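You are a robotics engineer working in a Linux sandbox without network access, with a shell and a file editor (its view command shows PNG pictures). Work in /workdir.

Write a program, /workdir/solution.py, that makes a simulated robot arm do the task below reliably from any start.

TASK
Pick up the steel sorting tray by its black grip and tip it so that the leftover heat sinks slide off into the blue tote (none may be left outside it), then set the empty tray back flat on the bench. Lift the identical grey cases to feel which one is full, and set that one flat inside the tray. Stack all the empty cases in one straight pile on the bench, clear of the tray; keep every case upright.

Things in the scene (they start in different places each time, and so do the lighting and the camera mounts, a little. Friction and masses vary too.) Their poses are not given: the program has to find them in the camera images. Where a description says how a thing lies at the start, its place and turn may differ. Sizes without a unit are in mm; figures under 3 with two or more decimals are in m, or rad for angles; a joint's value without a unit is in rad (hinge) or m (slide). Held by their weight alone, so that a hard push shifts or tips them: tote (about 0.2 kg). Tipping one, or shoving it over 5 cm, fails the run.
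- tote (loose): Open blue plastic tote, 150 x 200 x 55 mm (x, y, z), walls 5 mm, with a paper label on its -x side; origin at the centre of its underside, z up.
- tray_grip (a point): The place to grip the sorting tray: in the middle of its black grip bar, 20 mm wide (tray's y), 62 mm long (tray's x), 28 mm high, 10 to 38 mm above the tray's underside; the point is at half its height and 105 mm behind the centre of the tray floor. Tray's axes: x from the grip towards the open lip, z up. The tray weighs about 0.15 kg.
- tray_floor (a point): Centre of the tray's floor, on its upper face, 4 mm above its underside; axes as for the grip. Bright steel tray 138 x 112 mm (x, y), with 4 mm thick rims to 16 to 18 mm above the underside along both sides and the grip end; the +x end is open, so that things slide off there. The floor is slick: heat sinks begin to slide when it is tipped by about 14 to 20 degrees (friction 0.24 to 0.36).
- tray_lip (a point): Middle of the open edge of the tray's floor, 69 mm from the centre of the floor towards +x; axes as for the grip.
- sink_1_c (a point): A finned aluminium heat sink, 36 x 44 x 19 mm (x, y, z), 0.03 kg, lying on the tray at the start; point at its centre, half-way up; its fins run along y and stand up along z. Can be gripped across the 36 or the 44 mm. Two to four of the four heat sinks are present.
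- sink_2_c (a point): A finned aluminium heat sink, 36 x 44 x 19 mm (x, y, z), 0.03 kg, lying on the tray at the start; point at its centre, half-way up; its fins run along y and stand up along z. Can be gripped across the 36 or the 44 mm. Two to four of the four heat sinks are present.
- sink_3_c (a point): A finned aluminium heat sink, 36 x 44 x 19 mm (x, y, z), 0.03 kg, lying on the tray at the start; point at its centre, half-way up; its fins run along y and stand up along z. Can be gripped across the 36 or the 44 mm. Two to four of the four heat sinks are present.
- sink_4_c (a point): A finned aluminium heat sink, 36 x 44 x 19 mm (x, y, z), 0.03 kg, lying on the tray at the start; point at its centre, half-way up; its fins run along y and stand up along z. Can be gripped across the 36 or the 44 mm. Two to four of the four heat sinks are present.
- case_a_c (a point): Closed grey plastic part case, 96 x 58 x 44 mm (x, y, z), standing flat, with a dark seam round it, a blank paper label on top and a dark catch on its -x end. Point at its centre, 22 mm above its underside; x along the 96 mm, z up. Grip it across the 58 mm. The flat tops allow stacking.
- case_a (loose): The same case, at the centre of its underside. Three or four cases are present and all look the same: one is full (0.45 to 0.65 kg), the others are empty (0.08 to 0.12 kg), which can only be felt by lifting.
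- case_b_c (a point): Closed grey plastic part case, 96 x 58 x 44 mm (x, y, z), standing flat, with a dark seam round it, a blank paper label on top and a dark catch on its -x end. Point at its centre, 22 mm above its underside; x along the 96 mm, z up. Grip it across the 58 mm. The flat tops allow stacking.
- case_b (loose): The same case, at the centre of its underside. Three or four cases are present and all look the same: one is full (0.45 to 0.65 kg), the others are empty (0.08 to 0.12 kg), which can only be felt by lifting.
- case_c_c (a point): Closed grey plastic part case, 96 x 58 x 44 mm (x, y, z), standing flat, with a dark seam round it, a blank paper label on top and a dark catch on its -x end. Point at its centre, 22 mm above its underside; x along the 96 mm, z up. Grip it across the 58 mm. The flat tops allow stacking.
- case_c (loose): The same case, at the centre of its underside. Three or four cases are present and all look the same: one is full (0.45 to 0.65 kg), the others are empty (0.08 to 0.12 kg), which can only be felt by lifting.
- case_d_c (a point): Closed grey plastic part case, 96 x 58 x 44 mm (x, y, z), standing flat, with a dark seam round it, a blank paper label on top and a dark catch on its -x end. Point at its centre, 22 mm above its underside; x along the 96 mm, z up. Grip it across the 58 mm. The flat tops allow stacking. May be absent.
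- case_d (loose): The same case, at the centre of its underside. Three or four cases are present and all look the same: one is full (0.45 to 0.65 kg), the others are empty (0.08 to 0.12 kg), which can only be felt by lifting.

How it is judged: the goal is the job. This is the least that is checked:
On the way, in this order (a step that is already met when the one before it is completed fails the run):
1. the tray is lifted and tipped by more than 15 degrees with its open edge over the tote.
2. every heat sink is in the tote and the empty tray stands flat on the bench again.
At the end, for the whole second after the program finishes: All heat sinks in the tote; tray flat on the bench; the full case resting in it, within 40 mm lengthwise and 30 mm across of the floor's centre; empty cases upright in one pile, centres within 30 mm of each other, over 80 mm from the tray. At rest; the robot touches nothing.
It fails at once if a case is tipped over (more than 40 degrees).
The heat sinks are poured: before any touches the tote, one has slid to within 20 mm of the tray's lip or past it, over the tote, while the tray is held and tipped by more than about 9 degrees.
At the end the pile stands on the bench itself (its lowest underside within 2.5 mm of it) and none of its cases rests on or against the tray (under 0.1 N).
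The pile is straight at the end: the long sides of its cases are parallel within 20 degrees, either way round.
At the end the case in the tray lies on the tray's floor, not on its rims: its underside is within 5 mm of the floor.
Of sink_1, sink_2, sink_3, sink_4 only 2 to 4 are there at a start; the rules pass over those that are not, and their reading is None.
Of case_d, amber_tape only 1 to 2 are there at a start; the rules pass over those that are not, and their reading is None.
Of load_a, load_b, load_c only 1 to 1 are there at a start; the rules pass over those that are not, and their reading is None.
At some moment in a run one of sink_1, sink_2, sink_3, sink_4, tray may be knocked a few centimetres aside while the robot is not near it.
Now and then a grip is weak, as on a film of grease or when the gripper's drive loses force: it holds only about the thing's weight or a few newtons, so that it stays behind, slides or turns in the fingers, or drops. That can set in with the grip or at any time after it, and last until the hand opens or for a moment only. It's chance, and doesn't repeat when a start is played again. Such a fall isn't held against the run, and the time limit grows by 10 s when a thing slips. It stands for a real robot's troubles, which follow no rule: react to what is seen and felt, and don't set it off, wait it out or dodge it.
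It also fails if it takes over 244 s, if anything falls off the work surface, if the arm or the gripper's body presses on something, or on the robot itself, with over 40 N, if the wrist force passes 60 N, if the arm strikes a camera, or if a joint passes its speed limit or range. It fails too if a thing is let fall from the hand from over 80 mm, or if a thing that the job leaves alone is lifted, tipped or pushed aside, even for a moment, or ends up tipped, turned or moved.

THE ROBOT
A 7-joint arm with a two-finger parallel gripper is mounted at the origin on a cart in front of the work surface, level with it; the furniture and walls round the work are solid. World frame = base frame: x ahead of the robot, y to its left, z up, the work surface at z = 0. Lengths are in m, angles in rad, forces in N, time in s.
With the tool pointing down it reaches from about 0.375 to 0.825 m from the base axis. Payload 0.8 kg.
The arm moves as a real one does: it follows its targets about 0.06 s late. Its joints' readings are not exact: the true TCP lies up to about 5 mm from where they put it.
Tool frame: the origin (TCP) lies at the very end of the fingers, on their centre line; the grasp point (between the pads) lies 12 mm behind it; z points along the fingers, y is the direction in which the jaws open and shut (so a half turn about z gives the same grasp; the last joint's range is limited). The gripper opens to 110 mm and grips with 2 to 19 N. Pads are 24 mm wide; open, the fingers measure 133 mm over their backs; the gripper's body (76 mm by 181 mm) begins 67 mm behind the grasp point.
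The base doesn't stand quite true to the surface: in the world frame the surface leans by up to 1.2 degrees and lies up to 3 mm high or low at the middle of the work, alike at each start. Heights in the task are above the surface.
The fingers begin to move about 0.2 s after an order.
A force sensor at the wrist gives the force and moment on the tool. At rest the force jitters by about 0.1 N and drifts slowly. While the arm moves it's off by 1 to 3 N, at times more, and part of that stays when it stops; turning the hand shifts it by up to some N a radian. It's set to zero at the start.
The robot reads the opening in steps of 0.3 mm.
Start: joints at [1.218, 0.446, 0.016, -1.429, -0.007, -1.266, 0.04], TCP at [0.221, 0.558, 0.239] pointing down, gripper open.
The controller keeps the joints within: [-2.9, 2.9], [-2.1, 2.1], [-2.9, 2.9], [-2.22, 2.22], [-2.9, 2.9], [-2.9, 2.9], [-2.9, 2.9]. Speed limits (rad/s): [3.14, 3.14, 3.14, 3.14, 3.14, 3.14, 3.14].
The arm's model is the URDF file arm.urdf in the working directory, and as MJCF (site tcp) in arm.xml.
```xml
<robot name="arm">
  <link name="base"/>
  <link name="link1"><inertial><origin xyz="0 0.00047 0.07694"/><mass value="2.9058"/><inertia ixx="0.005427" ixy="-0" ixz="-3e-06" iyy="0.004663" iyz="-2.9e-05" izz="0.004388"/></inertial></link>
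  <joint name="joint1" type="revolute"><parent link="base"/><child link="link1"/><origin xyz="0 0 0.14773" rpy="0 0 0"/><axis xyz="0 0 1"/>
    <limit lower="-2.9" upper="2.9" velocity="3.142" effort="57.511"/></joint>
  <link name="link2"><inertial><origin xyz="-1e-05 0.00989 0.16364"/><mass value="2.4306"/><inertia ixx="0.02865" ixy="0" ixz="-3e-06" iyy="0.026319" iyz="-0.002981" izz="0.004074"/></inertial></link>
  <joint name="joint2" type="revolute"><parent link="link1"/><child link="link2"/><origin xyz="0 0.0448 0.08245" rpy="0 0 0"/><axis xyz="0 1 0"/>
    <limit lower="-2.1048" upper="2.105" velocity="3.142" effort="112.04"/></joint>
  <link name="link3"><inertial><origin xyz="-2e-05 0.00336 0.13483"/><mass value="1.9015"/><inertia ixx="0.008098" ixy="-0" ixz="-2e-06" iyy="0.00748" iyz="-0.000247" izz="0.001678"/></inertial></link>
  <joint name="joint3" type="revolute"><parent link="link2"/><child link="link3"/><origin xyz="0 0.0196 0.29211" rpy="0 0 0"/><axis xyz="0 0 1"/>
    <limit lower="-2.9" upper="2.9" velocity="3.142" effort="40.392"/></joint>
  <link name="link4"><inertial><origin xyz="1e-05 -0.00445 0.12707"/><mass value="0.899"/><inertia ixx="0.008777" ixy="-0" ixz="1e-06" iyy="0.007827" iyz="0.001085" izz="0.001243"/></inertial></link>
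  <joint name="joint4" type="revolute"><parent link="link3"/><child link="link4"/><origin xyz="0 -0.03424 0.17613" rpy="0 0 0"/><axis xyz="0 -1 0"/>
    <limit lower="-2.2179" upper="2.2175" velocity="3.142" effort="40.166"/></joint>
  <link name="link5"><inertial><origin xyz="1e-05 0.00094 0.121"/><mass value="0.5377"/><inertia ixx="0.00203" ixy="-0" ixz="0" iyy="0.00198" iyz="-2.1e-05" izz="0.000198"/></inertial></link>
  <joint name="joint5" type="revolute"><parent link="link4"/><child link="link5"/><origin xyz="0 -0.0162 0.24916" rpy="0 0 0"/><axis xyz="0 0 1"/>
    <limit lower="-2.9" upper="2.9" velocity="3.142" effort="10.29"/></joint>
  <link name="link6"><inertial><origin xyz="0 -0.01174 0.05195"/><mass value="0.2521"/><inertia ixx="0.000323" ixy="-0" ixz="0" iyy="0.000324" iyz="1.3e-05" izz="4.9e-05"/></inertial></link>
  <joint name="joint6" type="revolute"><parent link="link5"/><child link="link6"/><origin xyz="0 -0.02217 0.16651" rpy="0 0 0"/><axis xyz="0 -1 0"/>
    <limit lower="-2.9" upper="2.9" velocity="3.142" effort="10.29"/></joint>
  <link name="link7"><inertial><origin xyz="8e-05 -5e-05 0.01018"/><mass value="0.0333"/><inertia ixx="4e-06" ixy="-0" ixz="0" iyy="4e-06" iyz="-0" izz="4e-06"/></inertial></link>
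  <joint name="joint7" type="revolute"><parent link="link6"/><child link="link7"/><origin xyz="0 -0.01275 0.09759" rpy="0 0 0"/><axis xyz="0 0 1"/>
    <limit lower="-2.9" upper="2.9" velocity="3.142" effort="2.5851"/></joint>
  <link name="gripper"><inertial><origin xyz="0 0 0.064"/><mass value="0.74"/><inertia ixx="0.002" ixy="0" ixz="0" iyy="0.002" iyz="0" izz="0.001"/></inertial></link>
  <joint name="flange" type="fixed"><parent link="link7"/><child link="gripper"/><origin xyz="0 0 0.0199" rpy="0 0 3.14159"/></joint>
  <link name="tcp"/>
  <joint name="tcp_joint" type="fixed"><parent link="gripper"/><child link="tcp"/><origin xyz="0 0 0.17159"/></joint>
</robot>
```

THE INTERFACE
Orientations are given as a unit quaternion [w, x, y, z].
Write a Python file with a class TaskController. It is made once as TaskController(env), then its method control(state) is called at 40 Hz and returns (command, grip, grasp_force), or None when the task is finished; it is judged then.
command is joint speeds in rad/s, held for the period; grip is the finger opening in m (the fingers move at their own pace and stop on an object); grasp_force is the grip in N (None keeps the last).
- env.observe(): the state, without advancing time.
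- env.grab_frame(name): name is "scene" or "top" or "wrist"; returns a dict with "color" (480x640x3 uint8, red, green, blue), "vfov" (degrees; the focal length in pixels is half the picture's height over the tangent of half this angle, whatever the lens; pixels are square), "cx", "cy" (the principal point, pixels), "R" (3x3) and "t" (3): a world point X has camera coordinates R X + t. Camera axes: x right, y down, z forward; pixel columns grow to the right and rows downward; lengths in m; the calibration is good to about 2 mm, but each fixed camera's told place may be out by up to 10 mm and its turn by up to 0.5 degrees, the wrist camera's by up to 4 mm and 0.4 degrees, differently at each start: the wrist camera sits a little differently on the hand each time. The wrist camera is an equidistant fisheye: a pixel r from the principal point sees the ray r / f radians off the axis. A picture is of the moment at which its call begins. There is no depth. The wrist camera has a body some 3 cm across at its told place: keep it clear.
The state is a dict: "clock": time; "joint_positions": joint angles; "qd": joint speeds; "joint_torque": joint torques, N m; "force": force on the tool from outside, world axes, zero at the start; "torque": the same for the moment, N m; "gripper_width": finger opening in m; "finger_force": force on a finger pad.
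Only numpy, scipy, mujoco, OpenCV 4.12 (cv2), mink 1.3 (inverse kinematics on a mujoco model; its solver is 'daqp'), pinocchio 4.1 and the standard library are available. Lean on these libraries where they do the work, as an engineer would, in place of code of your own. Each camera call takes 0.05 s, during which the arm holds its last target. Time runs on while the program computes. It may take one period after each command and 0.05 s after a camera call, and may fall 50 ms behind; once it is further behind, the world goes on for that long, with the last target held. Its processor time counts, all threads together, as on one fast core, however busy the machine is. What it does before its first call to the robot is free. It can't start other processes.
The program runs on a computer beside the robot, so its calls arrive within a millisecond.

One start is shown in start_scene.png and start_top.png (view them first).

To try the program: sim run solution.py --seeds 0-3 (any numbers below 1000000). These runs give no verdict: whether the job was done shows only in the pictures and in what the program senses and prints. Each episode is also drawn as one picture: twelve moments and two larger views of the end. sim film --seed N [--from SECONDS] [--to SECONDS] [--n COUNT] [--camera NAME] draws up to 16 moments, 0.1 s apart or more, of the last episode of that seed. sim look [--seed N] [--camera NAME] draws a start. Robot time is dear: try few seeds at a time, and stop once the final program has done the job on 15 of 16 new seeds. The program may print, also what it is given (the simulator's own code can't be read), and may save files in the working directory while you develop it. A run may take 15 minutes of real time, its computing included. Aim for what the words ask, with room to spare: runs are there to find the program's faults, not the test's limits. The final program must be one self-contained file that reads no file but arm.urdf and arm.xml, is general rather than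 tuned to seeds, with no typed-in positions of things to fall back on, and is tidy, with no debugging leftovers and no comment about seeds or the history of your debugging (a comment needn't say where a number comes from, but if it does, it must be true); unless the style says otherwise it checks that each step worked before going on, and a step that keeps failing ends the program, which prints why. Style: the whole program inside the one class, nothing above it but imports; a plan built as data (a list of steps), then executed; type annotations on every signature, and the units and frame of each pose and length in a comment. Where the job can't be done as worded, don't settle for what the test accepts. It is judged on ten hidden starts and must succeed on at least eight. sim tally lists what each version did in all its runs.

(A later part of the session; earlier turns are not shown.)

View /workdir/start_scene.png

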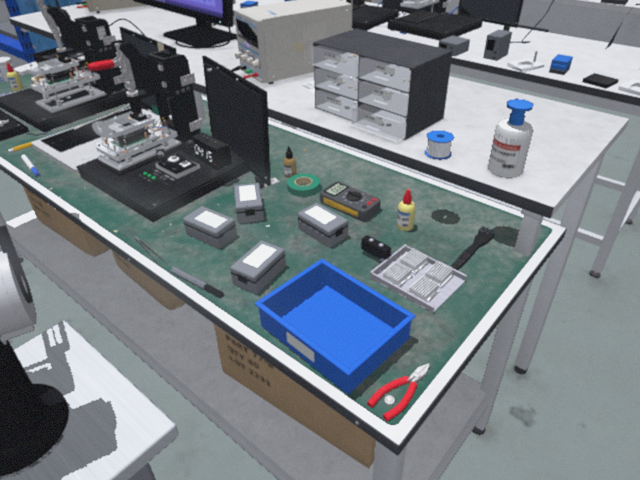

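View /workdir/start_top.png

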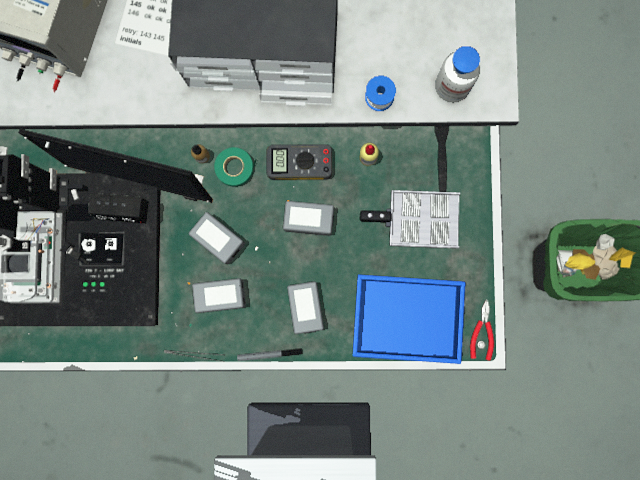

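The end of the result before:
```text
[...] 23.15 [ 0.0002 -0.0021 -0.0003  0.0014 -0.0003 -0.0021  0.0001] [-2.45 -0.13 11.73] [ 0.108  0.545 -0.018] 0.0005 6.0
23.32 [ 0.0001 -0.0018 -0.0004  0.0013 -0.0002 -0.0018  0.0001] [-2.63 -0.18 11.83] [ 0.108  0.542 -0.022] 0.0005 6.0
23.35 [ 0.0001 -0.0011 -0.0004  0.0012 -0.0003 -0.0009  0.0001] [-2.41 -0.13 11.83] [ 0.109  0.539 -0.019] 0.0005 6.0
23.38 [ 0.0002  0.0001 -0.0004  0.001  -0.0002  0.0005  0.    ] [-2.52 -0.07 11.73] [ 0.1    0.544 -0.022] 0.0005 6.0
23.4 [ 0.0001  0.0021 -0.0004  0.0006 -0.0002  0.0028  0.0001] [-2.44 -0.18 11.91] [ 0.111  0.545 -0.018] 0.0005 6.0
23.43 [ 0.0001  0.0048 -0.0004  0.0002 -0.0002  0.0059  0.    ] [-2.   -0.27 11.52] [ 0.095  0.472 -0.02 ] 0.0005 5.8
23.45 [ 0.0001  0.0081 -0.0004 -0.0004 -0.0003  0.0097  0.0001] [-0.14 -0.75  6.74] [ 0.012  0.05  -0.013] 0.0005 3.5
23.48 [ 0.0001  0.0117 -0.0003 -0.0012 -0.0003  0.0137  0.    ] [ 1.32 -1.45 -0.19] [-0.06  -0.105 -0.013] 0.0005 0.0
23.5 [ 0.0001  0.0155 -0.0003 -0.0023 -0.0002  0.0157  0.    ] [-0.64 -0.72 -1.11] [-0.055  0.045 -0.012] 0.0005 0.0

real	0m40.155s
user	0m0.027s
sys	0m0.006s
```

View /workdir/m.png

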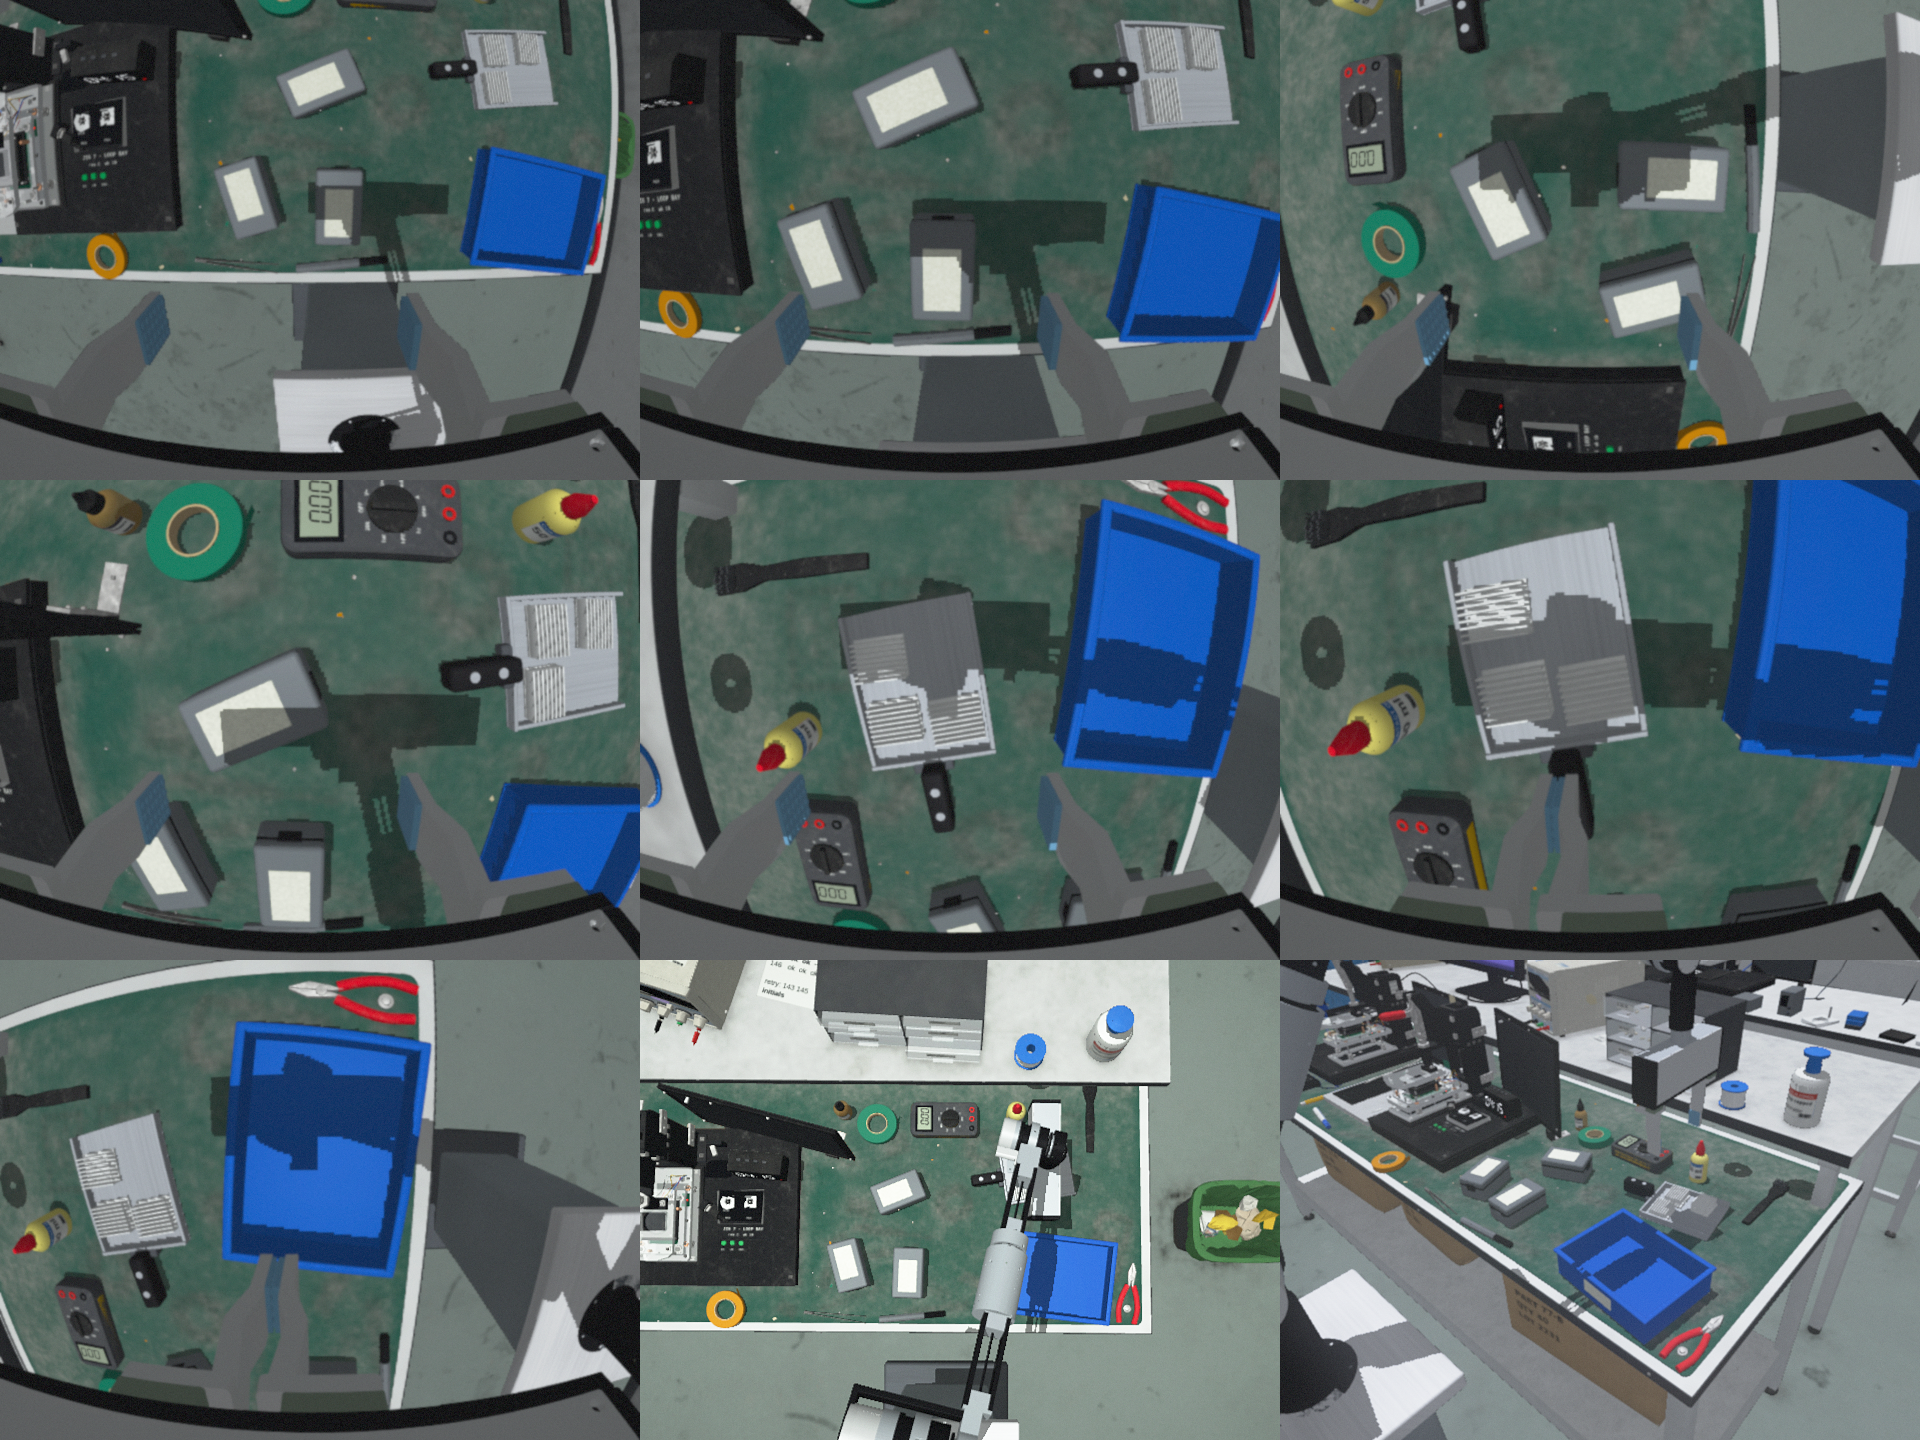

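```bash
cd /workdir; cat > u.py <<'E'
import pickle,cv2,numpy as np
np.set_printoptions(precision=4,suppress=True,linewidth=200)
def proj(f,X,fish):
    c=X@np.array(f['R']).T+f['t'];fo=240/np.tan(np.radians(f['vfov'])/2)
    if fish:
        r=np.hypot(c[...,0],c[...,1])+1e-9;k=np.arctan2(r,c[...,2])/r
    else:k=1/c[...,2]
    return c[...,:2]*(k*fo)[...,None]+[f['cx'],f['cy']]
def ray(f,uv,fish):
    fo=240/np.tan(np.radians(f['vfov'])/2);d=(np.array(uv)-[f['cx'],f['cy']])/fo
    r=np.linalg.norm(d); v=np.r_[d/r*np.sin(r),np.cos(r)] if fish else np.r_[d,1]
    R=np.array(f['R']);return -R.T@f['t'],R.T@v/np.linalg.norm(v)
def tri(rs):
    A=sum(np.eye(3)-np.outer(d,d) for o,d in rs);b=sum((np.eye(3)-np.outer(d,d))@o for o,d in rs);return np.linalg.solve(A,b)
def ortho(f,z,fish,x=(.8,.3),y=(.35,-.45),r=.001):
    X,Y=np.meshgrid(np.arange(x[0],x[1],-r),np.arange(y[0],y[1],-r),indexing='ij')
    uv=proj(f,np.dstack([X,Y,0*X+z]),fish).astype('f4')
    return cv2.remap(f['color'],uv,None,cv2.INTER_LINEAR)[:,:,::-1].copy()
E
python -c "
from u import *
log,fr=pickle.load(open('d/probe_554151.pkl','rb'))
im=[ortho(fr[0][1]['top'],.044,0)]+[ortho(fr[i][1]['wrist'],.044,1) for i in (1,2,3,4)]+[ortho(fr[0][1]['scene'],.044,0)]
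for i in im: i[::100]=(0,0,255); i[:,50::100]=(0,0,255)
cv2.imwrite('m.png',np.vstack([np.hstack(im[i:i+2]) for i in range(0,6,2)]))
F=fr[5][1]
for n,a,b in [('paneltop',(838-640,1133-960),(1556-1280,1040-960)),('panelbot',(855-640,1158-960),(1558-1280,1137-960)),('paneltop2',(662-640,1086-960),(1496-1280,1007-960)),('yellow',(1016-640,1106-960),(1703-1280,1141-960)),('brown',(839-640,1105-960),(1580-1280,1097-960)),('shelf',(1170-640,1083-960),(1853-1280,1158-960))]:
  print(n,tri([ray(F['top'],a,0),ray(F['scene'],b,0)]))
"
```

View /workdir/m.png

```text
paneltop [0.6759 0.1561 0.2529]
panelbot [0.6631 0.1654 0.0266]
paneltop2 [0.7535 0.4439 0.2503]
yellow [ 0.7591 -0.1504  0.0841]
brown [0.7584 0.1847 0.0837]
shelf [ 0.7893 -0.4242  0.1364]
```

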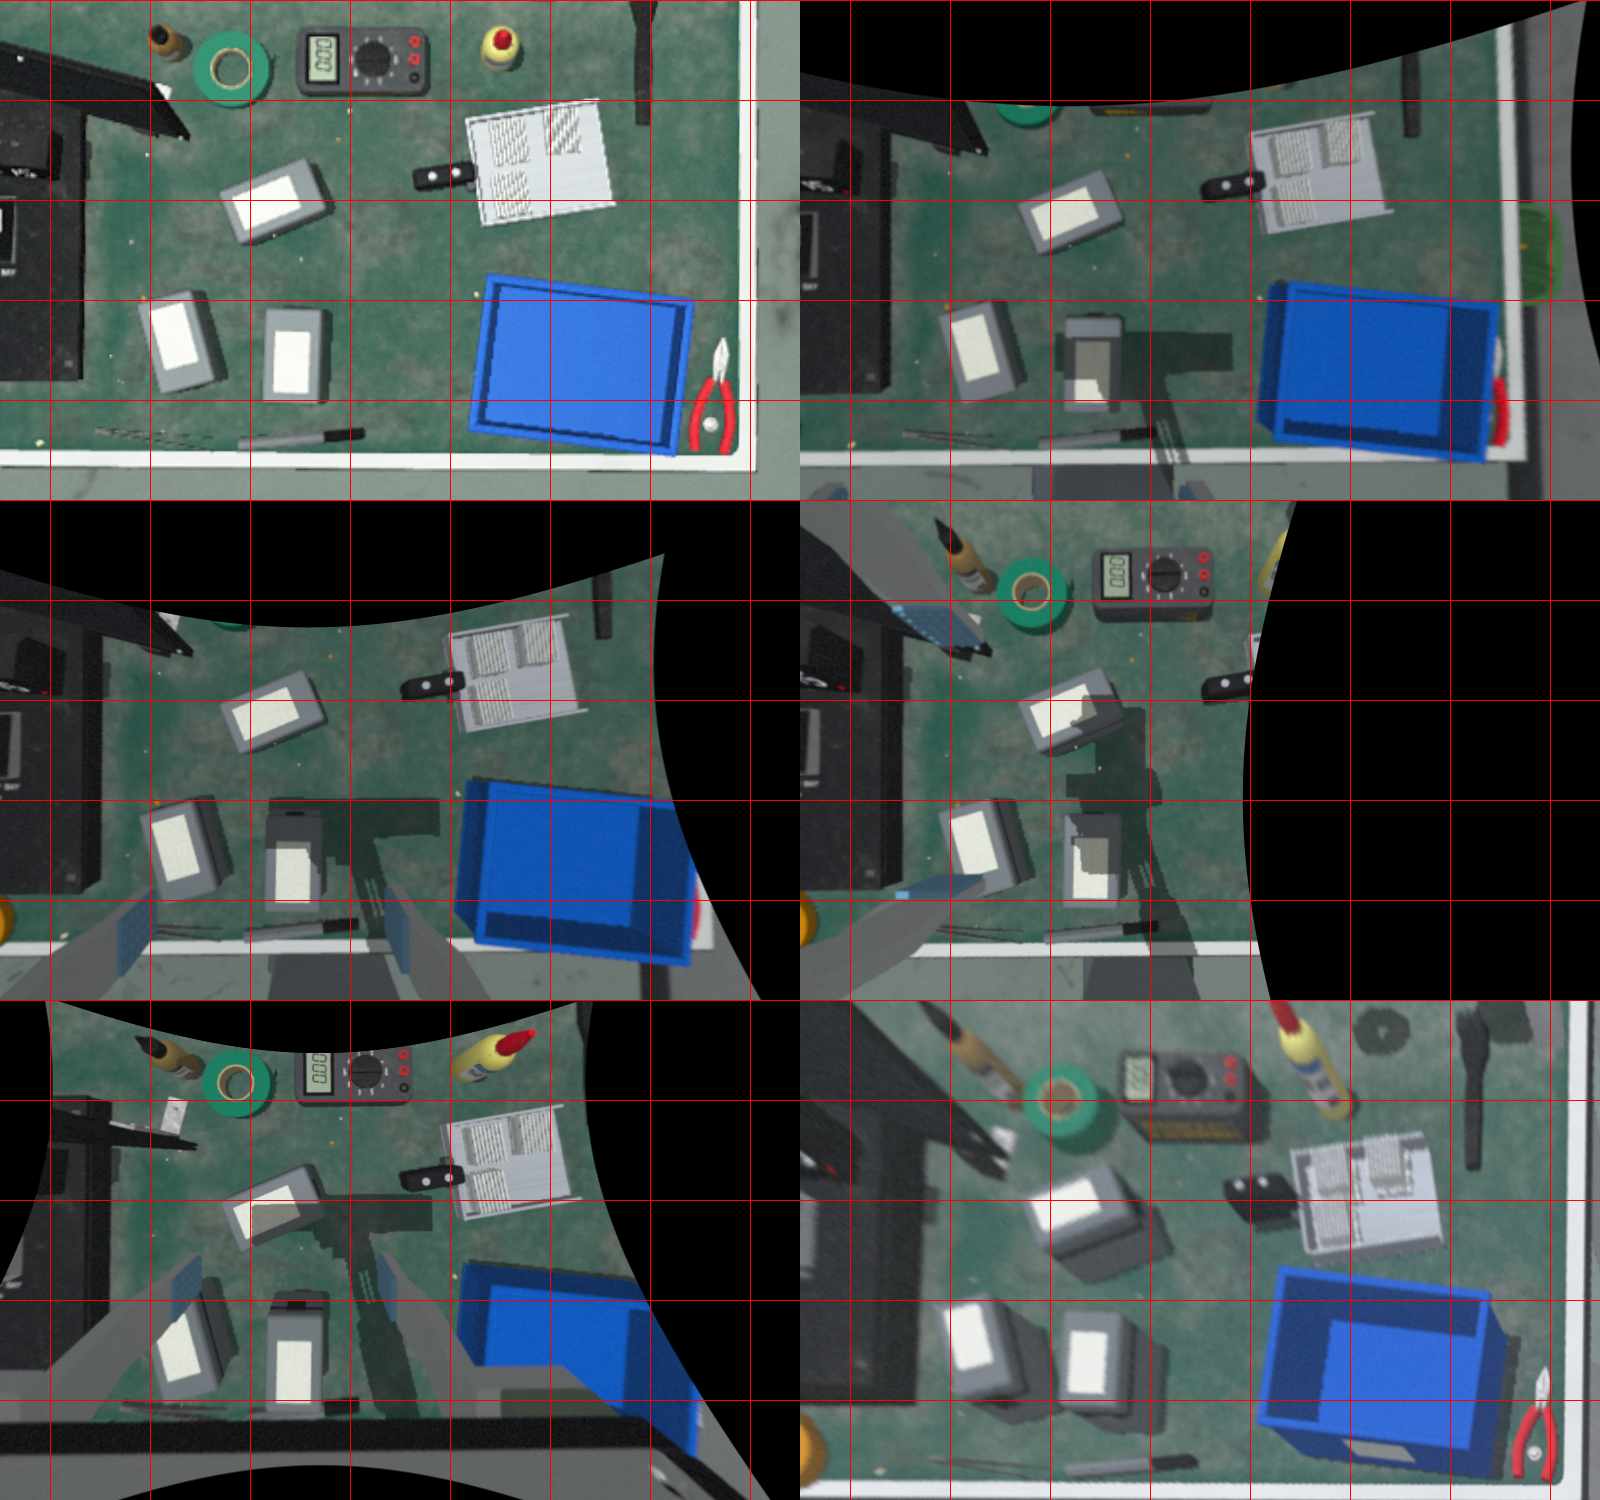

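```bash
cd /workdir; cat > t.py <<'E'
from u import *
log,fr=pickle.load(open('d/probe_554151.pkl','rb'))
def loc(f,c,yaw,z,h=.075,r=.00025):
    a=np.arange(-h,h,r);U,V=np.meshgrid(a,-a)
    X=np.dstack([c[0]+U*np.cos(yaw)-V*np.sin(yaw),c[1]+U*np.sin(yaw)+V*np.cos(yaw),0*U+z])
    return cv2.remap(f['color'],proj(f,X,1).astype('f4'),None,cv2.INTER_CUBIC)[:,:,::-1].copy()
ims=[]
for i,c in [(2,(.59,.083)),(2,(.455,.172)),(4,(.43,.057))]:
    f=fr[i][1]['wrist'];im=loc(f,c,0,.044)
    cs,_=cv2.findContours((im[:,:,2]>150).astype('u1'),0,1);k=max(cs,key=cv2.contourArea);(u,v),(w,h),a=cv2.minAreaRect(k)
    if w<h:a+=90
    print(w/4,h/4);ims.append(loc(f,(c[0]+(u-300)/4000,c[1]-(v-300)/4000),-np.radians(a),.044))
ims.append(loc(fr[5][1]['wrist'],(.62,-.095),-1.39,.038))
ims.append(loc(fr[7][1]['wrist'],(.632,-.165),-1.39,.017,.15,.0005))
ims.append(cv2.resize(np.vstack([fr[0][1]['wrist']['color'][270:420,130:430,::-1],fr[7][1]['wrist']['color'][270:420,130:430,::-1]]),(600,600),interpolation=cv2.INTER_CUBIC))
for im in ims[:5]: im[20::40,::3]=(0,0,255); im[::3,20::40]=(0,0,255)
cv2.imwrite('m.png',np.vstack([np.hstack(ims[:3]),np.hstack(ims[3:])]))
import glob
for g in glob.glob('d/start*'):
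    f=pickle.load(open(g,'rb'))[1]['wrist'];c=f['color'].astype(int)
    n,l,st,ce=cv2.connectedComponentsWithStats(((c[...,2]-c[...,0])>25).astype('u1'))
    print([(s,e) for s,e in zip(st[1:],ce[1:]) if s[4]>300])
import mujoco
m=mujoco.MjModel.from_xml_path('arm.xml');d=mujoco.MjData(m)
for s,F in fr:
    d.qpos[:]=s['joint_positions'];mujoco.mj_forward(m,d);p=d.site_xpos[0];R=d.site_xmat[0].reshape(3,3)
    print(proj(F['wrist'],np.array([[.012,-.055,0],[.012,.055,0],[-.012,-.055,0],[-.012,.055,0]])@R.T+p,1).ravel())
E
python t.py
```

View /workdir/m.png

```text
60.38894271850586 34.59434509277344
35.1850700378418 61.28182601928711
63.019100189208984 35.17518615722656
[(array([357,  16,  19,  37, 443], dtype=int32), array([365.8736,  34.0451])), (array([ 128,  293,   35,   68, 1345], dtype=int32), array([144.9985, 326.0572])), (array([394, 296,  18,  72, 472], dtype=int32), array([404.0678, 336.714 ]))]
[(array([359,  16,  20,  38, 485], dtype=int32), array([368.6227,  34.6763])), (array([393, 134,  28,  43, 359], dtype=int32), array([406.4568, 154.7604])), (array([ 135,  295,   35,   69, 1442], dtype=int32), array([152.2913, 328.3981])), (array([ 398,  296,   25,   74, 1183], dtype=int32), array([409.2012, 331.9662]))]
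[163.1357 283.9457 399.8105 286.2963 170.8695 327.9798 395.363  331.9267]
[163.2222 283.9495 399.8859 286.3046 170.9521 327.9804 395.4337 331.9288]
[163.1446 283.8507 399.8941 286.2034 170.8793 327.9005 395.44   331.8495]
[163.2787 283.8416 399.9366 286.1877 171.0029 327.8789 395.4841 331.8172]
[163.1329 283.955  399.7814 286.2998 170.8675 327.9846 395.3386 331.928 ]
[163.1195 283.9763 399.7876 286.3053 170.8596 328.0063 395.3457 331.9339]
[163.1605 283.8962 399.8523 286.2391 170.8941 327.9353 395.4038 331.8743]
[163.1763 283.9537 399.8358 286.3018 170.9086 327.9848 395.3882 331.9284]
[163.1368 284.0162 399.7922 286.3543 170.8751 328.042  395.3483 331.9772]
```

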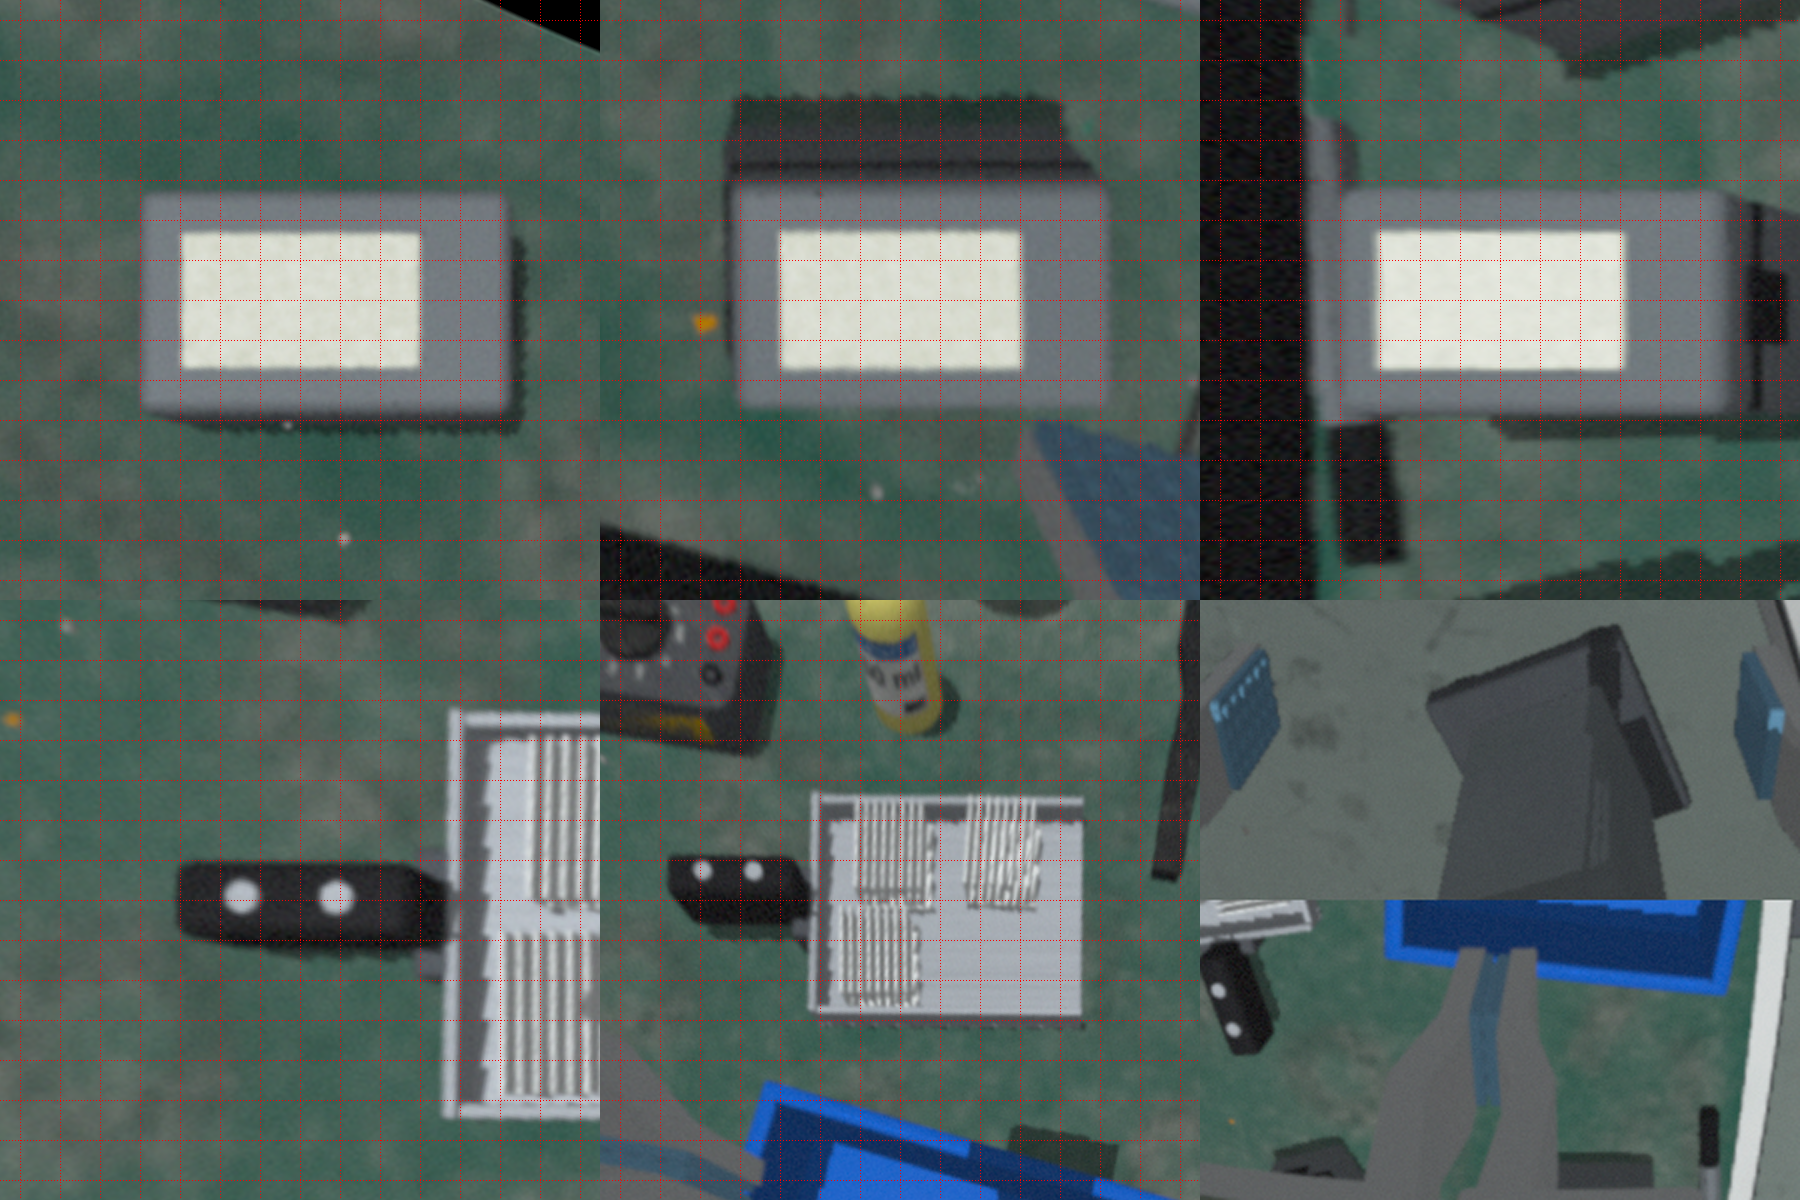

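```bash
cd /workdir; cat > solution.py <<'E'
from __future__ import annotations

from itertools import product
from types import SimpleNamespace
from typing import Any, Callable, Generator, Sequence

import cv2
import mink
import mujoco
import numpy as np
from scipy import ndimage
from scipy.optimize import differential_evolution, least_squares
from scipy.spatial.transform import Rotation


class TaskController:
    """Pours the heat sinks into the tote, sets the full case in the tray, piles the empty ones.

    Units: m, rad, N and s throughout. Frames:
      world  the robot's base frame; everything is in it unless a comment names another frame.
      thing  origin at the centre of a thing's underside, x along its length (for the tray,
             towards the lip), z up.
      hand   origin at the TCP, x towards the wrist camera, y along the jaws, z from the
             fingertips to the wrist, so that a hand pointing down is level.
    A "pose" is a 4 x 4 matrix; "coords" are the same as (x, y, z, yaw, pitch, roll).
    Methods that take robot time are generators which yield one command per control period.
    """

    class StepFailed(Exception):
        """A step did not have the effect it should have had."""

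    class Thing:
        """What is known of one loose thing."""

        def __init__(self, kind: str, pose: np.ndarray) -> None:
            self.kind = kind
            self.pose = pose  # thing in world, m
            self.full: bool | None = None  # for a case, once it has been weighed

    PERIOD = 0.025  # s
    GRIP_FORCE = 19.0  # N
    MAX_OPENING = 0.110  # m between the pads
    JOINT_SPEED = 2.2  # rad/s
    FAST, CARRY, NEAR, TOUCH = 0.40, 0.25, 0.045, 0.012  # TCP speeds, m/s
    BUMP_FORCE = 14.0  # N of unexpected force that stops a move
    EMPTY_BELOW, FULL_ABOVE = 2.2, 3.3  # N, weight of a case
    REACH = (0.39, 0.80)  # m from the base axis
    ROOM = 0.012  # m, clearance that is sought round the hand and its load
    PILE_GAP = 0.08  # m, least gap between the pile and any part of the tray

    # Region that is mapped: lowest and highest corner in world, and cell size, m.
    MAP_LOW, MAP_HIGH, CELL = np.array([0.28, -0.48, 0.005]), np.array([0.84, 0.36, 0.30]), 0.005

    # Solid parts as boxes (x0, x1, y0, y1, z0, z1), thing frame, m.
    CASE_HEIGHT, TOTE_HEIGHT, TRAY_FLOOR, TRAY_LIP = 0.044, 0.055, 0.004, 0.069
    BOXES = {
        "case": [(-0.048, 0.048, -0.029, 0.029, 0.0, CASE_HEIGHT)],
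        "tray": [(-0.069, TRAY_LIP, -0.056, 0.056, 0.0, 0.018),
                 (-0.136, -0.074, -0.010, 0.010, 0.010, 0.038)],
        "tote": [(-0.100, 0.100, -0.075, 0.075, 0.0, TOTE_HEIGHT)],
        "sink": [(-0.022, 0.022, -0.018, 0.018, 0.0, 0.019)],
    }
    LABEL = (-0.0245, 0.0365, -0.0175, 0.0175)  # (x0, x1, y0, y1), case frame, m
    RIVETS = (-0.120, -0.096)  # x of the bright rivets on the grip, tray frame, m

    # Look from above: rectangles (x0, x1, y0, y1; thing frame, m) with their brightness.
    PATTERNS = {
        "case": [((-0.055, 0.055, -0.036, 0.036), 0.0), (BOXES["case"][0][:4], 0.5), (LABEL, 1.0)],
        "tray": [((-0.079, 0.079, -0.066, 0.066), 0.0), ((-0.146, 0.0, -0.022, 0.022), 0.0),
                 (BOXES["tray"][0][:4], 1.0), (BOXES["tray"][1][:4], -0.6)],
        "sink": [((-0.027, 0.027, -0.023, 0.023), 0.0), (BOXES["sink"][0][:4], 1.0)],
    }

    # How far a pose may be from its guess: +- coords in the thing frame, m and rad.
    DOUBT_FLAT = np.array([0.022, 0.022, 0.010, 0.12, 0.02, 0.02])
    DOUBT_FALLEN = np.array([0.025, 0.025, 0.050, 0.20, 0.60, 0.60])
    DOUBT_HELD = np.array([0.008, 0.004, 0.012, 0.04, 0.30, 0.04])
    DOUBT_KNOCKED = np.array([0.050, 0.050, 0.002, 0.40, 0.01, 0.01])

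    def __init__(self, env: Any) -> None:
        self.env = env
        self.model = mujoco.MjModel.from_xml_path("arm.xml")
        self.arm = mink.Configuration(self.model)
        self.reach_task = mink.FrameTask("tcp", "site", position_cost=1.0, orientation_cost=0.5)
        self.posture_task = mink.PostureTask(self.model, cost=[0, 0, 0.004, 0, 0.002, 0, 0])
        self.posture_task.set_target(np.zeros(7))
        self.limits = [mink.ConfigurationLimit(self.model, min_distance_from_limits=0.04)]
        self.edges = {kind: self._edge_model(kind) for kind in ("case", "tray")}

        self.state: dict[str, Any] = {}
        self.joints = np.zeros(7)  # commanded joint angles, rad
        self.opening = self.MAX_OPENING  # commanded gap between the pads, m
        self.held: TaskController.Thing | None = None
        self.in_hand = np.eye(4)  # pose of the held thing, hand frame, m
        self.held_width = 0.0  # m between the pads when the grip closed
        self.load = 0.0  # N, weight of the held thing

        self.camera_shift = {"top": np.zeros(3), "scene": np.zeros(3),
                             "wrist": np.zeros(3)}  # corrections, each camera's frame, m
        self.clutter_distance = np.zeros((0, 0, 0))  # m to the fixed things, per map cell
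        self.bare_bench = np.zeros((0, 0), bool)  # top camera pixels that show no fixed thing
        self.tray = self.Thing("tray", np.eye(4))
        self.tote = self.Thing("tote", np.eye(4))
        self.cases: list[TaskController.Thing] = []
        self.pile: list[TaskController.Thing] = []
        self.strays: list[TaskController.Thing] = []
        self.mislaid: TaskController.Thing | None = None
        self.poured = False

        self.plan = [self._step("survey the bench", self._survey, tries=2)]
        self.commands = self._execute()

    def control(self, state: dict[str, Any]) -> tuple[np.ndarray, float, float] | None:
        self.state = state
        return next(self.commands, None)

    # ------------------------------------------------------------------ the plan

    @staticmethod
    def _step(name: str, action: Callable[..., Generator], *args: Any,
              tries: int = 4) -> SimpleNamespace:
        return SimpleNamespace(name=name, action=action, args=args, tries=tries)

    def _job_plan(self) -> list[SimpleNamespace]:
        """The steps that follow the survey. Each checks its result and can be repeated."""
        return [
            self._step("pour the heat sinks into the tote", self._empty_tray, tries=5),
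            self._step("gather spilt heat sinks", self._gather_strays, tries=5),
            *[self._step(f"weigh case {number}", self._weigh, case)
              for number, case in enumerate(self.cases, 1)],
            self._step("set the full case in the tray", self._load_tray),
            self._step("start the pile", self._start_pile),
            *[self._step(f"stack layer {level + 1}", self._stack, level)
              for level in range(1, len(self.cases) - 1)],
            self._step("inspect the result", self._inspect, tries=3),
        ]

    def _execute(self) -> Generator:
        """Runs the plan; after a failure, frees the hand, looks again and repeats the step."""
        self.joints = np.array(self.state["joint_positions"])
        while self.plan:
            step = self.plan.pop(0)
            for attempt in range(step.tries):
                try:
                    if attempt:
                        yield from self._recover()
                    yield from step.action(*step.args)
                    break
                except self.StepFailed as failure:
                    self._report(f"'{step.name}' failed: {failure}")
            else:
                self._report(f"giving up: '{step.name}' failed {step.tries} times")
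                return
        self._report("job done")

    def _report(self, message: str) -> None:
        print(f"[{self.state['clock']:5.1f} s] {message}")

    def _require(self, condition: bool, complaint: str) -> None:
        if not condition:
            raise self.StepFailed(complaint)

    # ------------------------------------------------------------------ the steps

    def _survey(self) -> Generator:
        """Finds the things, aligns the cameras, maps the clutter and plans the job."""
        top = self._view("top")
        cases = [self.Thing("case", pose) for pose in self._spot_cases(top)]
        self._require(len(cases) >= 3, f"only {len(cases)} cases are seen")
        self.tray.pose, self.tote.pose = self._spot_tray(top), self._spot_tote(top)
        cases.sort(key=lambda case: self._apart(case.pose, self.tray.pose))
        things = [self.tray, self.tote, *cases]

        views = []
        # Hand coords in world (m, rad) of a high sweep over the mapped region.
        for coords in ((0.38, 0.46, 0.34, 0.0, -0.3), (0.60, 0.12, 0.33, 0.0, -0.1),
                       (0.55, -0.25, 0.30, 0.0, -0.1)):
            yield from self._move(self._pose(*coords), self.FAST)
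            views.append((yield from self._wrist_view()))
        spotted = cases[0].pose[:3, 3].copy()
        yield from self._align_wrist_camera(cases[0])
        shift = (cases[0].pose[:3, 3] - spotted) * [1, 1, 0]  # error of the top camera, world, m
        for thing in things:
            if thing is not cases[0]:
                thing.pose[:3, 3] += shift
        self.camera_shift["top"] -= top.R @ shift
        top.t -= top.R @ shift

        self._map_clutter([top, *views], things)
        self.bare_bench = self._bench_mask(top) | self._silhouettes(top, things, 0.012)
        self.cases = cases
        self.plan += self._job_plan()
        self._report(f"found the tray, the tote and {len(cases)} cases")

    def _empty_tray(self) -> Generator:
        """Pours what is on the tray into the tote and leaves the tray flat on the bench."""
        loaded = yield from self._examine_tray()
        if not loaded and not self.poured and self.strays:
            yield from self._move_stray(self.tray.pose @ self._pose(z=self.TRAY_FLOOR))
            yield from self._examine_tray()
        elif not loaded and self.poured and self._on_bench(self.tray):
            return
        home = self._levelled(self.tray.pose)
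        yield from self._pick(self.tray)
        if loaded or not self.poured:
            yield from self._pour()
        yield from self._put_tray_down(home)
        loaded = yield from self._examine_tray()
        self._require(not loaded, "heat sinks are still on the tray")
        self._require(self._on_bench(self.tray), "the tray is not flat on the bench")

    def _gather_strays(self) -> Generator:
        """Moves every heat sink that lies on the bench into the tote."""
        yield from self._overview()
        for _ in range(4):
            if self.strays:
                yield from self._move_stray(self._free_place_in_tote())
                yield from self._overview()
        self._require(not self.strays, "a heat sink is still outside the tote")

    def _weigh(self, case: Thing) -> Generator:
        """Lifts a case, unless the full one is known. An empty one is put back."""
        if any(other.full for other in self.cases):
            return
        yield from self._locate(case)
        place = self._levelled(case.pose)
        yield from self._pick(case)
        self._require(not self.EMPTY_BELOW < self.load < self.FULL_ABOVE,
                      f"{self.load:.1f} N is neither an empty nor a full case")
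        case.full = self.load >= self.FULL_ABOVE
        self._report(f"the case weighs {self.load:.1f} N: {'full' if case.full else 'empty'}")
        if not case.full:
            yield from self._set_down(place)

    def _load_tray(self) -> Generator:
        """Sets the full case on the middle of the tray's floor."""
        case = self._full_case()
        if self.held is not case:
            yield from self._locate(case)
            self._track_tray()
            if self._in_tray(case):
                return
            yield from self._pick(case)
        floor = self._pose(x=0.002, z=self.TRAY_FLOOR)  # middle of the free floor, tray frame, m
        place = self._best_way_round(self.tray.pose @ floor)
        floor = np.linalg.inv(self.tray.pose) @ place
        for _ in range(3):
            yield from self._carry(self._raised(self.tray.pose @ floor, 0.045))
            if self._track_tray() < 0.008:
                break
        yield from self._set_down(self.tray.pose @ floor)
        yield from self._locate(case)
        self._track_tray()
        self._require(self._in_tray(case), "the full case is not flat in the middle of the tray")

    def _start_pile(self) -> Generator:
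        """Chooses the pile's lowest case, and moves it if none stands in a good place."""
        empties = [case for case in self.cases if not case.full]
        base = min(empties, key=lambda case: self._pile_site_cost(case, case.pose))
        yield from self._locate(base)
        if self._pile_site_cost(base, base.pose) > 1.0 or not self._on_bench(base):
            site = min(self._places_near(base.pose, 0.14, (0.0, 0.8, -0.8, 1.57)),
                       key=lambda pose: self._pile_site_cost(base, pose))
            yield from self._pick(base)
            yield from self._deliver(site)
            yield from self._locate(base)
        self._require(self._on_bench(base), "the lowest case is not flat on the bench")
        self.pile = [base]

    def _stack(self, level: int) -> Generator:
        """Sets the nearest loose empty case on the pile, as layer `level` counted from 0."""
        below = self.pile[level - 1]
        case = min((case for case in self.cases if not case.full and case not in self.pile),
                   key=lambda case: self._apart(case.pose, below.pose))
        yield from self._locate(case)
        if not self._stacked(case, below):
            yield from self._pick(case)
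            self._require(self.load < self.FULL_ABOVE, "a second case feels full")
            yield from self._deliver(self._raised(self._levelled(below.pose), self.CASE_HEIGHT))
            yield from self._locate(case)
            self._require(self._stacked(case, below), "the case is not squarely on the pile")
        self.pile.append(case)

    def _inspect(self) -> Generator:
        """Withdraws the arm and checks the whole scene, since things may have been knocked."""
        yield from self._gather_strays()
        top = self._view("top")
        for case in (self._full_case(), self.pile[-1]):
            seen = self._spot_cases(top, case.pose[2, 3])
            if not any(self._apart(pose, case.pose) < 0.012 for pose in seen):
                self.mislaid = case
                yield from self._overview()
                yield from self._load_tray()
        self._require(all(map(self._stacked, self.pile[1:], self.pile)), "the pile has shifted")
        self._require(self._gap_to_tray(self.pile[0].pose) > self.PILE_GAP,
                      "the pile is too near the tray")

    def _recover(self) -> Generator:
        """Puts down whatever is still in the hand, then finds the things again."""
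        yield from self._wait(0.3)
        thing = self.held
        if thing is not None and self._grip_lost():
            yield from self._release()
        elif thing is self.tray:
            yield from self._put_tray_down(self._levelled(self.tray.pose))
        elif thing is not None:
            yield from self._put_aside()
        if thing in self.cases:
            self.mislaid = thing
        if self.cases:
            yield from self._overview()
        else:
            yield from self._park()

    # ------------------------------------------------------------------ the tray and the sinks

    def _over_tote(self, along: float, height: float, tip: float) -> np.ndarray:
        """Tray pose in world with its lip at (along, 0, height) in the tote frame (m)."""
        heading = self._coords(self.tote.pose)[3]
        if self.tote.pose[:3, 0] @ self.tray.pose[:3, 0] < 0:
            heading += np.pi
        return (self._pose(*self.tote.pose[:3, 3], heading)
                @ self._pose(along, 0.0, height, pitch=tip) @ self._pose(x=-self.TRAY_LIP))

    def _pour(self) -> Generator:
        """Tips the held tray over the tote, drawing it back so that the sinks spread out."""
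        clear = self.TOTE_HEIGHT + 0.024  # m, lip height at which the tray passes over the rim
        yield from self._carry(self._over_tote(0.0, clear, -0.05))
        # Lip along and above the tote's origin (m), tip (rad), speed (m/s), pause (s).
        stages = ((0.000, 0.052, 0.21, 0.10, 0.0), (-0.020, 0.048, 0.56, 0.04, 0.5),
                  (-0.035, 0.070, 0.62, 0.06, 0.4), (-0.035, clear, 0.0, 0.15, 0.0))
        for along, height, tip, speed, pause in stages:
            yield from self._move(self._hand_for(self._over_tote(along, height, tip)), speed)
            yield from self._wait(pause)
            self.poured |= pause > 0

    def _put_tray_down(self, home: np.ndarray) -> Generator:
        """Sets the held tray on free bench near `home` (tray pose in world, m)."""
        yield from self._wait(0.3)
        self.strays = self._spot_strays(self._view("top"))
        home[2, 3] = self._bench_height()
        site = min(self._places_near(home, 0.06, (0.0, 0.25, -0.25)), key=lambda pose: (
            self._crowding(self.tray, pose, 0.02) + self._hand_crowding(self._hand_for(pose))
            + 10 * np.linalg.norm((pose - home)[:2] @ [0.1, 0, 0, 1]) + 10 * self._apart(pose, home)))
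        self._check_hold()
        yield from self._carry(self._raised(site, 0.02))
        yield from self._set_down(site)

    def _examine_tray(self) -> Generator:
        """Measures the tray's pose; returns whether the fins of any heat sink show on it."""
        views = yield from self._locate(self.tray)
        return max(self._fin_share(view) for view in views) > 0.25

    def _fin_share(self, view: SimpleNamespace) -> float:
        """Largest share of fine stripes in any sink-sized patch of the tray's floor."""
        # Inside of the rims at about the height of the fins, tray frame, m.
        grid = self._grid((-0.058, -0.044), (0.064, 0.044), 0.018, 0.0005)
        patch = self._sample(view, view.colour[..., 0], self._apply(self.tray.pose, grid))
        patch = np.log(cv2.GaussianBlur(patch, (0, 0), 1.0) + 10.0).astype(np.float32)
        disc = cv2.getStructuringElement(cv2.MORPH_ELLIPSE, (13, 13))
        ripple = (cv2.morphologyEx(patch, cv2.MORPH_CLOSE, disc)
                  - cv2.morphologyEx(patch, cv2.MORPH_OPEN, disc))
        return float(ndimage.uniform_filter((ripple > 0.09) * 1.0, 56, mode="constant").max())

    def _track_tray(self) -> float:
        """Updates the pose of the tray, which is below the hand; returns how far it moved, m."""
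        views = [self._view("wrist")]
        before = self.tray.pose
        fits = [self._fit("tray", before, views, self.DOUBT_KNOCKED * scale) for scale in (0.15, 1)]
        pose, support = max(fits, key=lambda fit: fit[1])
        self._require(support > 0.2, "the tray is not where it was left")
        self.tray.pose = pose
        return self._apart(pose, before)

    def _move_stray(self, place: np.ndarray) -> Generator:
        """Takes the most accessible stray sink to `place` (sink pose in world, m)."""
        sink = min(self.strays, key=lambda stray: self._grasps(stray)[0].cost)
        yield from self._travel(self._viewpoint(sink.pose, 0.0))
        self.strays = self._spot_strays((yield from self._wrist_view()))
        near = [stray for stray in self.strays if self._apart(stray.pose, sink.pose) < 0.06]
        self._require(bool(near), "the stray heat sink is not seen from close by")
        yield from self._pick(min(near, key=lambda stray: self._grasps(stray)[0].cost))
        place = self._best_way_round(place)
        yield from self._carry(self._raised(place, self.TOTE_HEIGHT + self.ROOM))
        yield from self._move(self._hand_for(self._raised(place, 0.035)), self.NEAR)
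        yield from self._touch_down(0.045)
        yield from self._release()

    def _free_place_in_tote(self) -> np.ndarray:
        """Pose in world (m) on the tote's floor, away from its walls, that shows the most blue."""
        top = self._view("top")
        grid = self._apply(self.tote.pose, self._grid((-0.09, -0.065), (0.09, 0.065), 0.005, 0.002))
        free = np.pad(self._sample(top, self._blue_mask(top), grid), 1)
        room = ndimage.distance_transform_edt(free)[1:-1, 1:-1]
        inner = np.s_[15:-15, 22:-22]
        return self._pose(*grid[inner].reshape(-1, 3)[room[inner].argmax()],
                          self._coords(self.tote.pose)[3])

    # ------------------------------------------------------------------ judging poses

    def _full_case(self) -> Thing:
        full = [case for case in self.cases if case.full]
        self._require(bool(full), "none of the cases feels full")
        return full[0]

    def _bench_height(self) -> float:
        """World z of the bench (m), as the wrist camera measured it under a case."""
        return float(self.tote.pose[2, 3])

    def _on_bench(self, thing: Thing) -> bool:
        return self._tilt(thing.pose) < 0.07 and thing.pose[2, 3] < self._bench_height() + 0.012

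    def _in_tray(self, case: Thing) -> bool:
        relative = np.linalg.inv(self.tray.pose) @ case.pose  # case in the tray frame, m
        off = np.abs(relative[:3, 3] - [0.0, 0.0, self.TRAY_FLOOR])
        return bool(np.all(off < [0.022, 0.020, 0.008])) and self._tilt(relative) < 0.09

    def _stacked(self, case: Thing, below: Thing) -> bool:
        rise = case.pose[2, 3] - below.pose[2, 3]  # m
        return (self._apart(case.pose, below.pose) < 0.010 and abs(rise - self.CASE_HEIGHT) < 0.012
                and abs(case.pose[:3, 0] @ below.pose[:3, 1]) < 0.12 and self._tilt(case.pose) < 0.1)

    def _gap_to_tray(self, pose: np.ndarray) -> float:
        """Gap (m) between the tray and a case at `pose` (world)."""
        points = self._apply(pose, self._surface(self.BOXES["case"]))
        return float(self._distance_to(self.tray, points).min())

    def _pile_site_cost(self, base: Thing, pose: np.ndarray) -> float:
        """Below 1 if a pile at `pose` (world, m) is well clear of the tray and easy to build."""
        spare = self._gap_to_tray(pose) - self.PILE_GAP  # m
        hand = self._apply(self._raised(pose, 0.015 + self.CASE_HEIGHT),
                           self._surface(self._hand_boxes(0.08)[:3]))
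        return (self._crowding(base, pose, 0.010) + self._shortfall(hand, self.ROOM, base)
                + 100 * max(0.0, 0.035 - spare) + 5 * max(0.0, 0.08 - spare)
                + 2 * self._apart(pose, base.pose))

    def _places_near(self, pose: np.ndarray, spread: float,
                     turns: Sequence[float]) -> list[np.ndarray]:
        """Reachable level poses on the bench within `spread` (m) of `pose`, all in world."""
        x, y, _, yaw = self._coords(pose)[:4]
        steps = np.linspace(-spread, spread, 9)
        return [self._pose(x + dx, y + dy, self._bench_height(), yaw + turn)
                for dx, dy, turn in product(steps, steps, turns)
                if x + dx > self.REACH[0] + 0.02 and np.hypot(x + dx, y + dy) < self.REACH[1]]

    # ------------------------------------------------------------------ picking and placing

    def _grasps(self, thing: Thing) -> list[SimpleNamespace]:
        """Ways to grip a thing, best first: hand pose (world, m), opening and width (m), cost."""
        # Grasp point (x, z) in the thing frame and shifts along the pads (m); leans (rad);
        # sides as (turn in rad, width in m, cost).
        (x, z), shifts, leans, sides = {
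            "tray": ((-0.098, 0.023), (0.0,), (0.0, -0.25), [(0.0, 0.020, 0.0)]),
            "case": ((0.0, 0.026), (0.0, 0.012, -0.012, 0.024, -0.024), (0.0, 0.25, -0.25, 0.5, 0.7),
                     [(0.0, 0.058, 0.0), (np.pi, 0.058, 0.0),
                      (np.pi / 2, 0.096, 6.0), (-np.pi / 2, 0.096, 6.0)]),
            "sink": ((0.0, 0.018), (0.0, 0.008, -0.008), (0.0, 0.3, -0.3),
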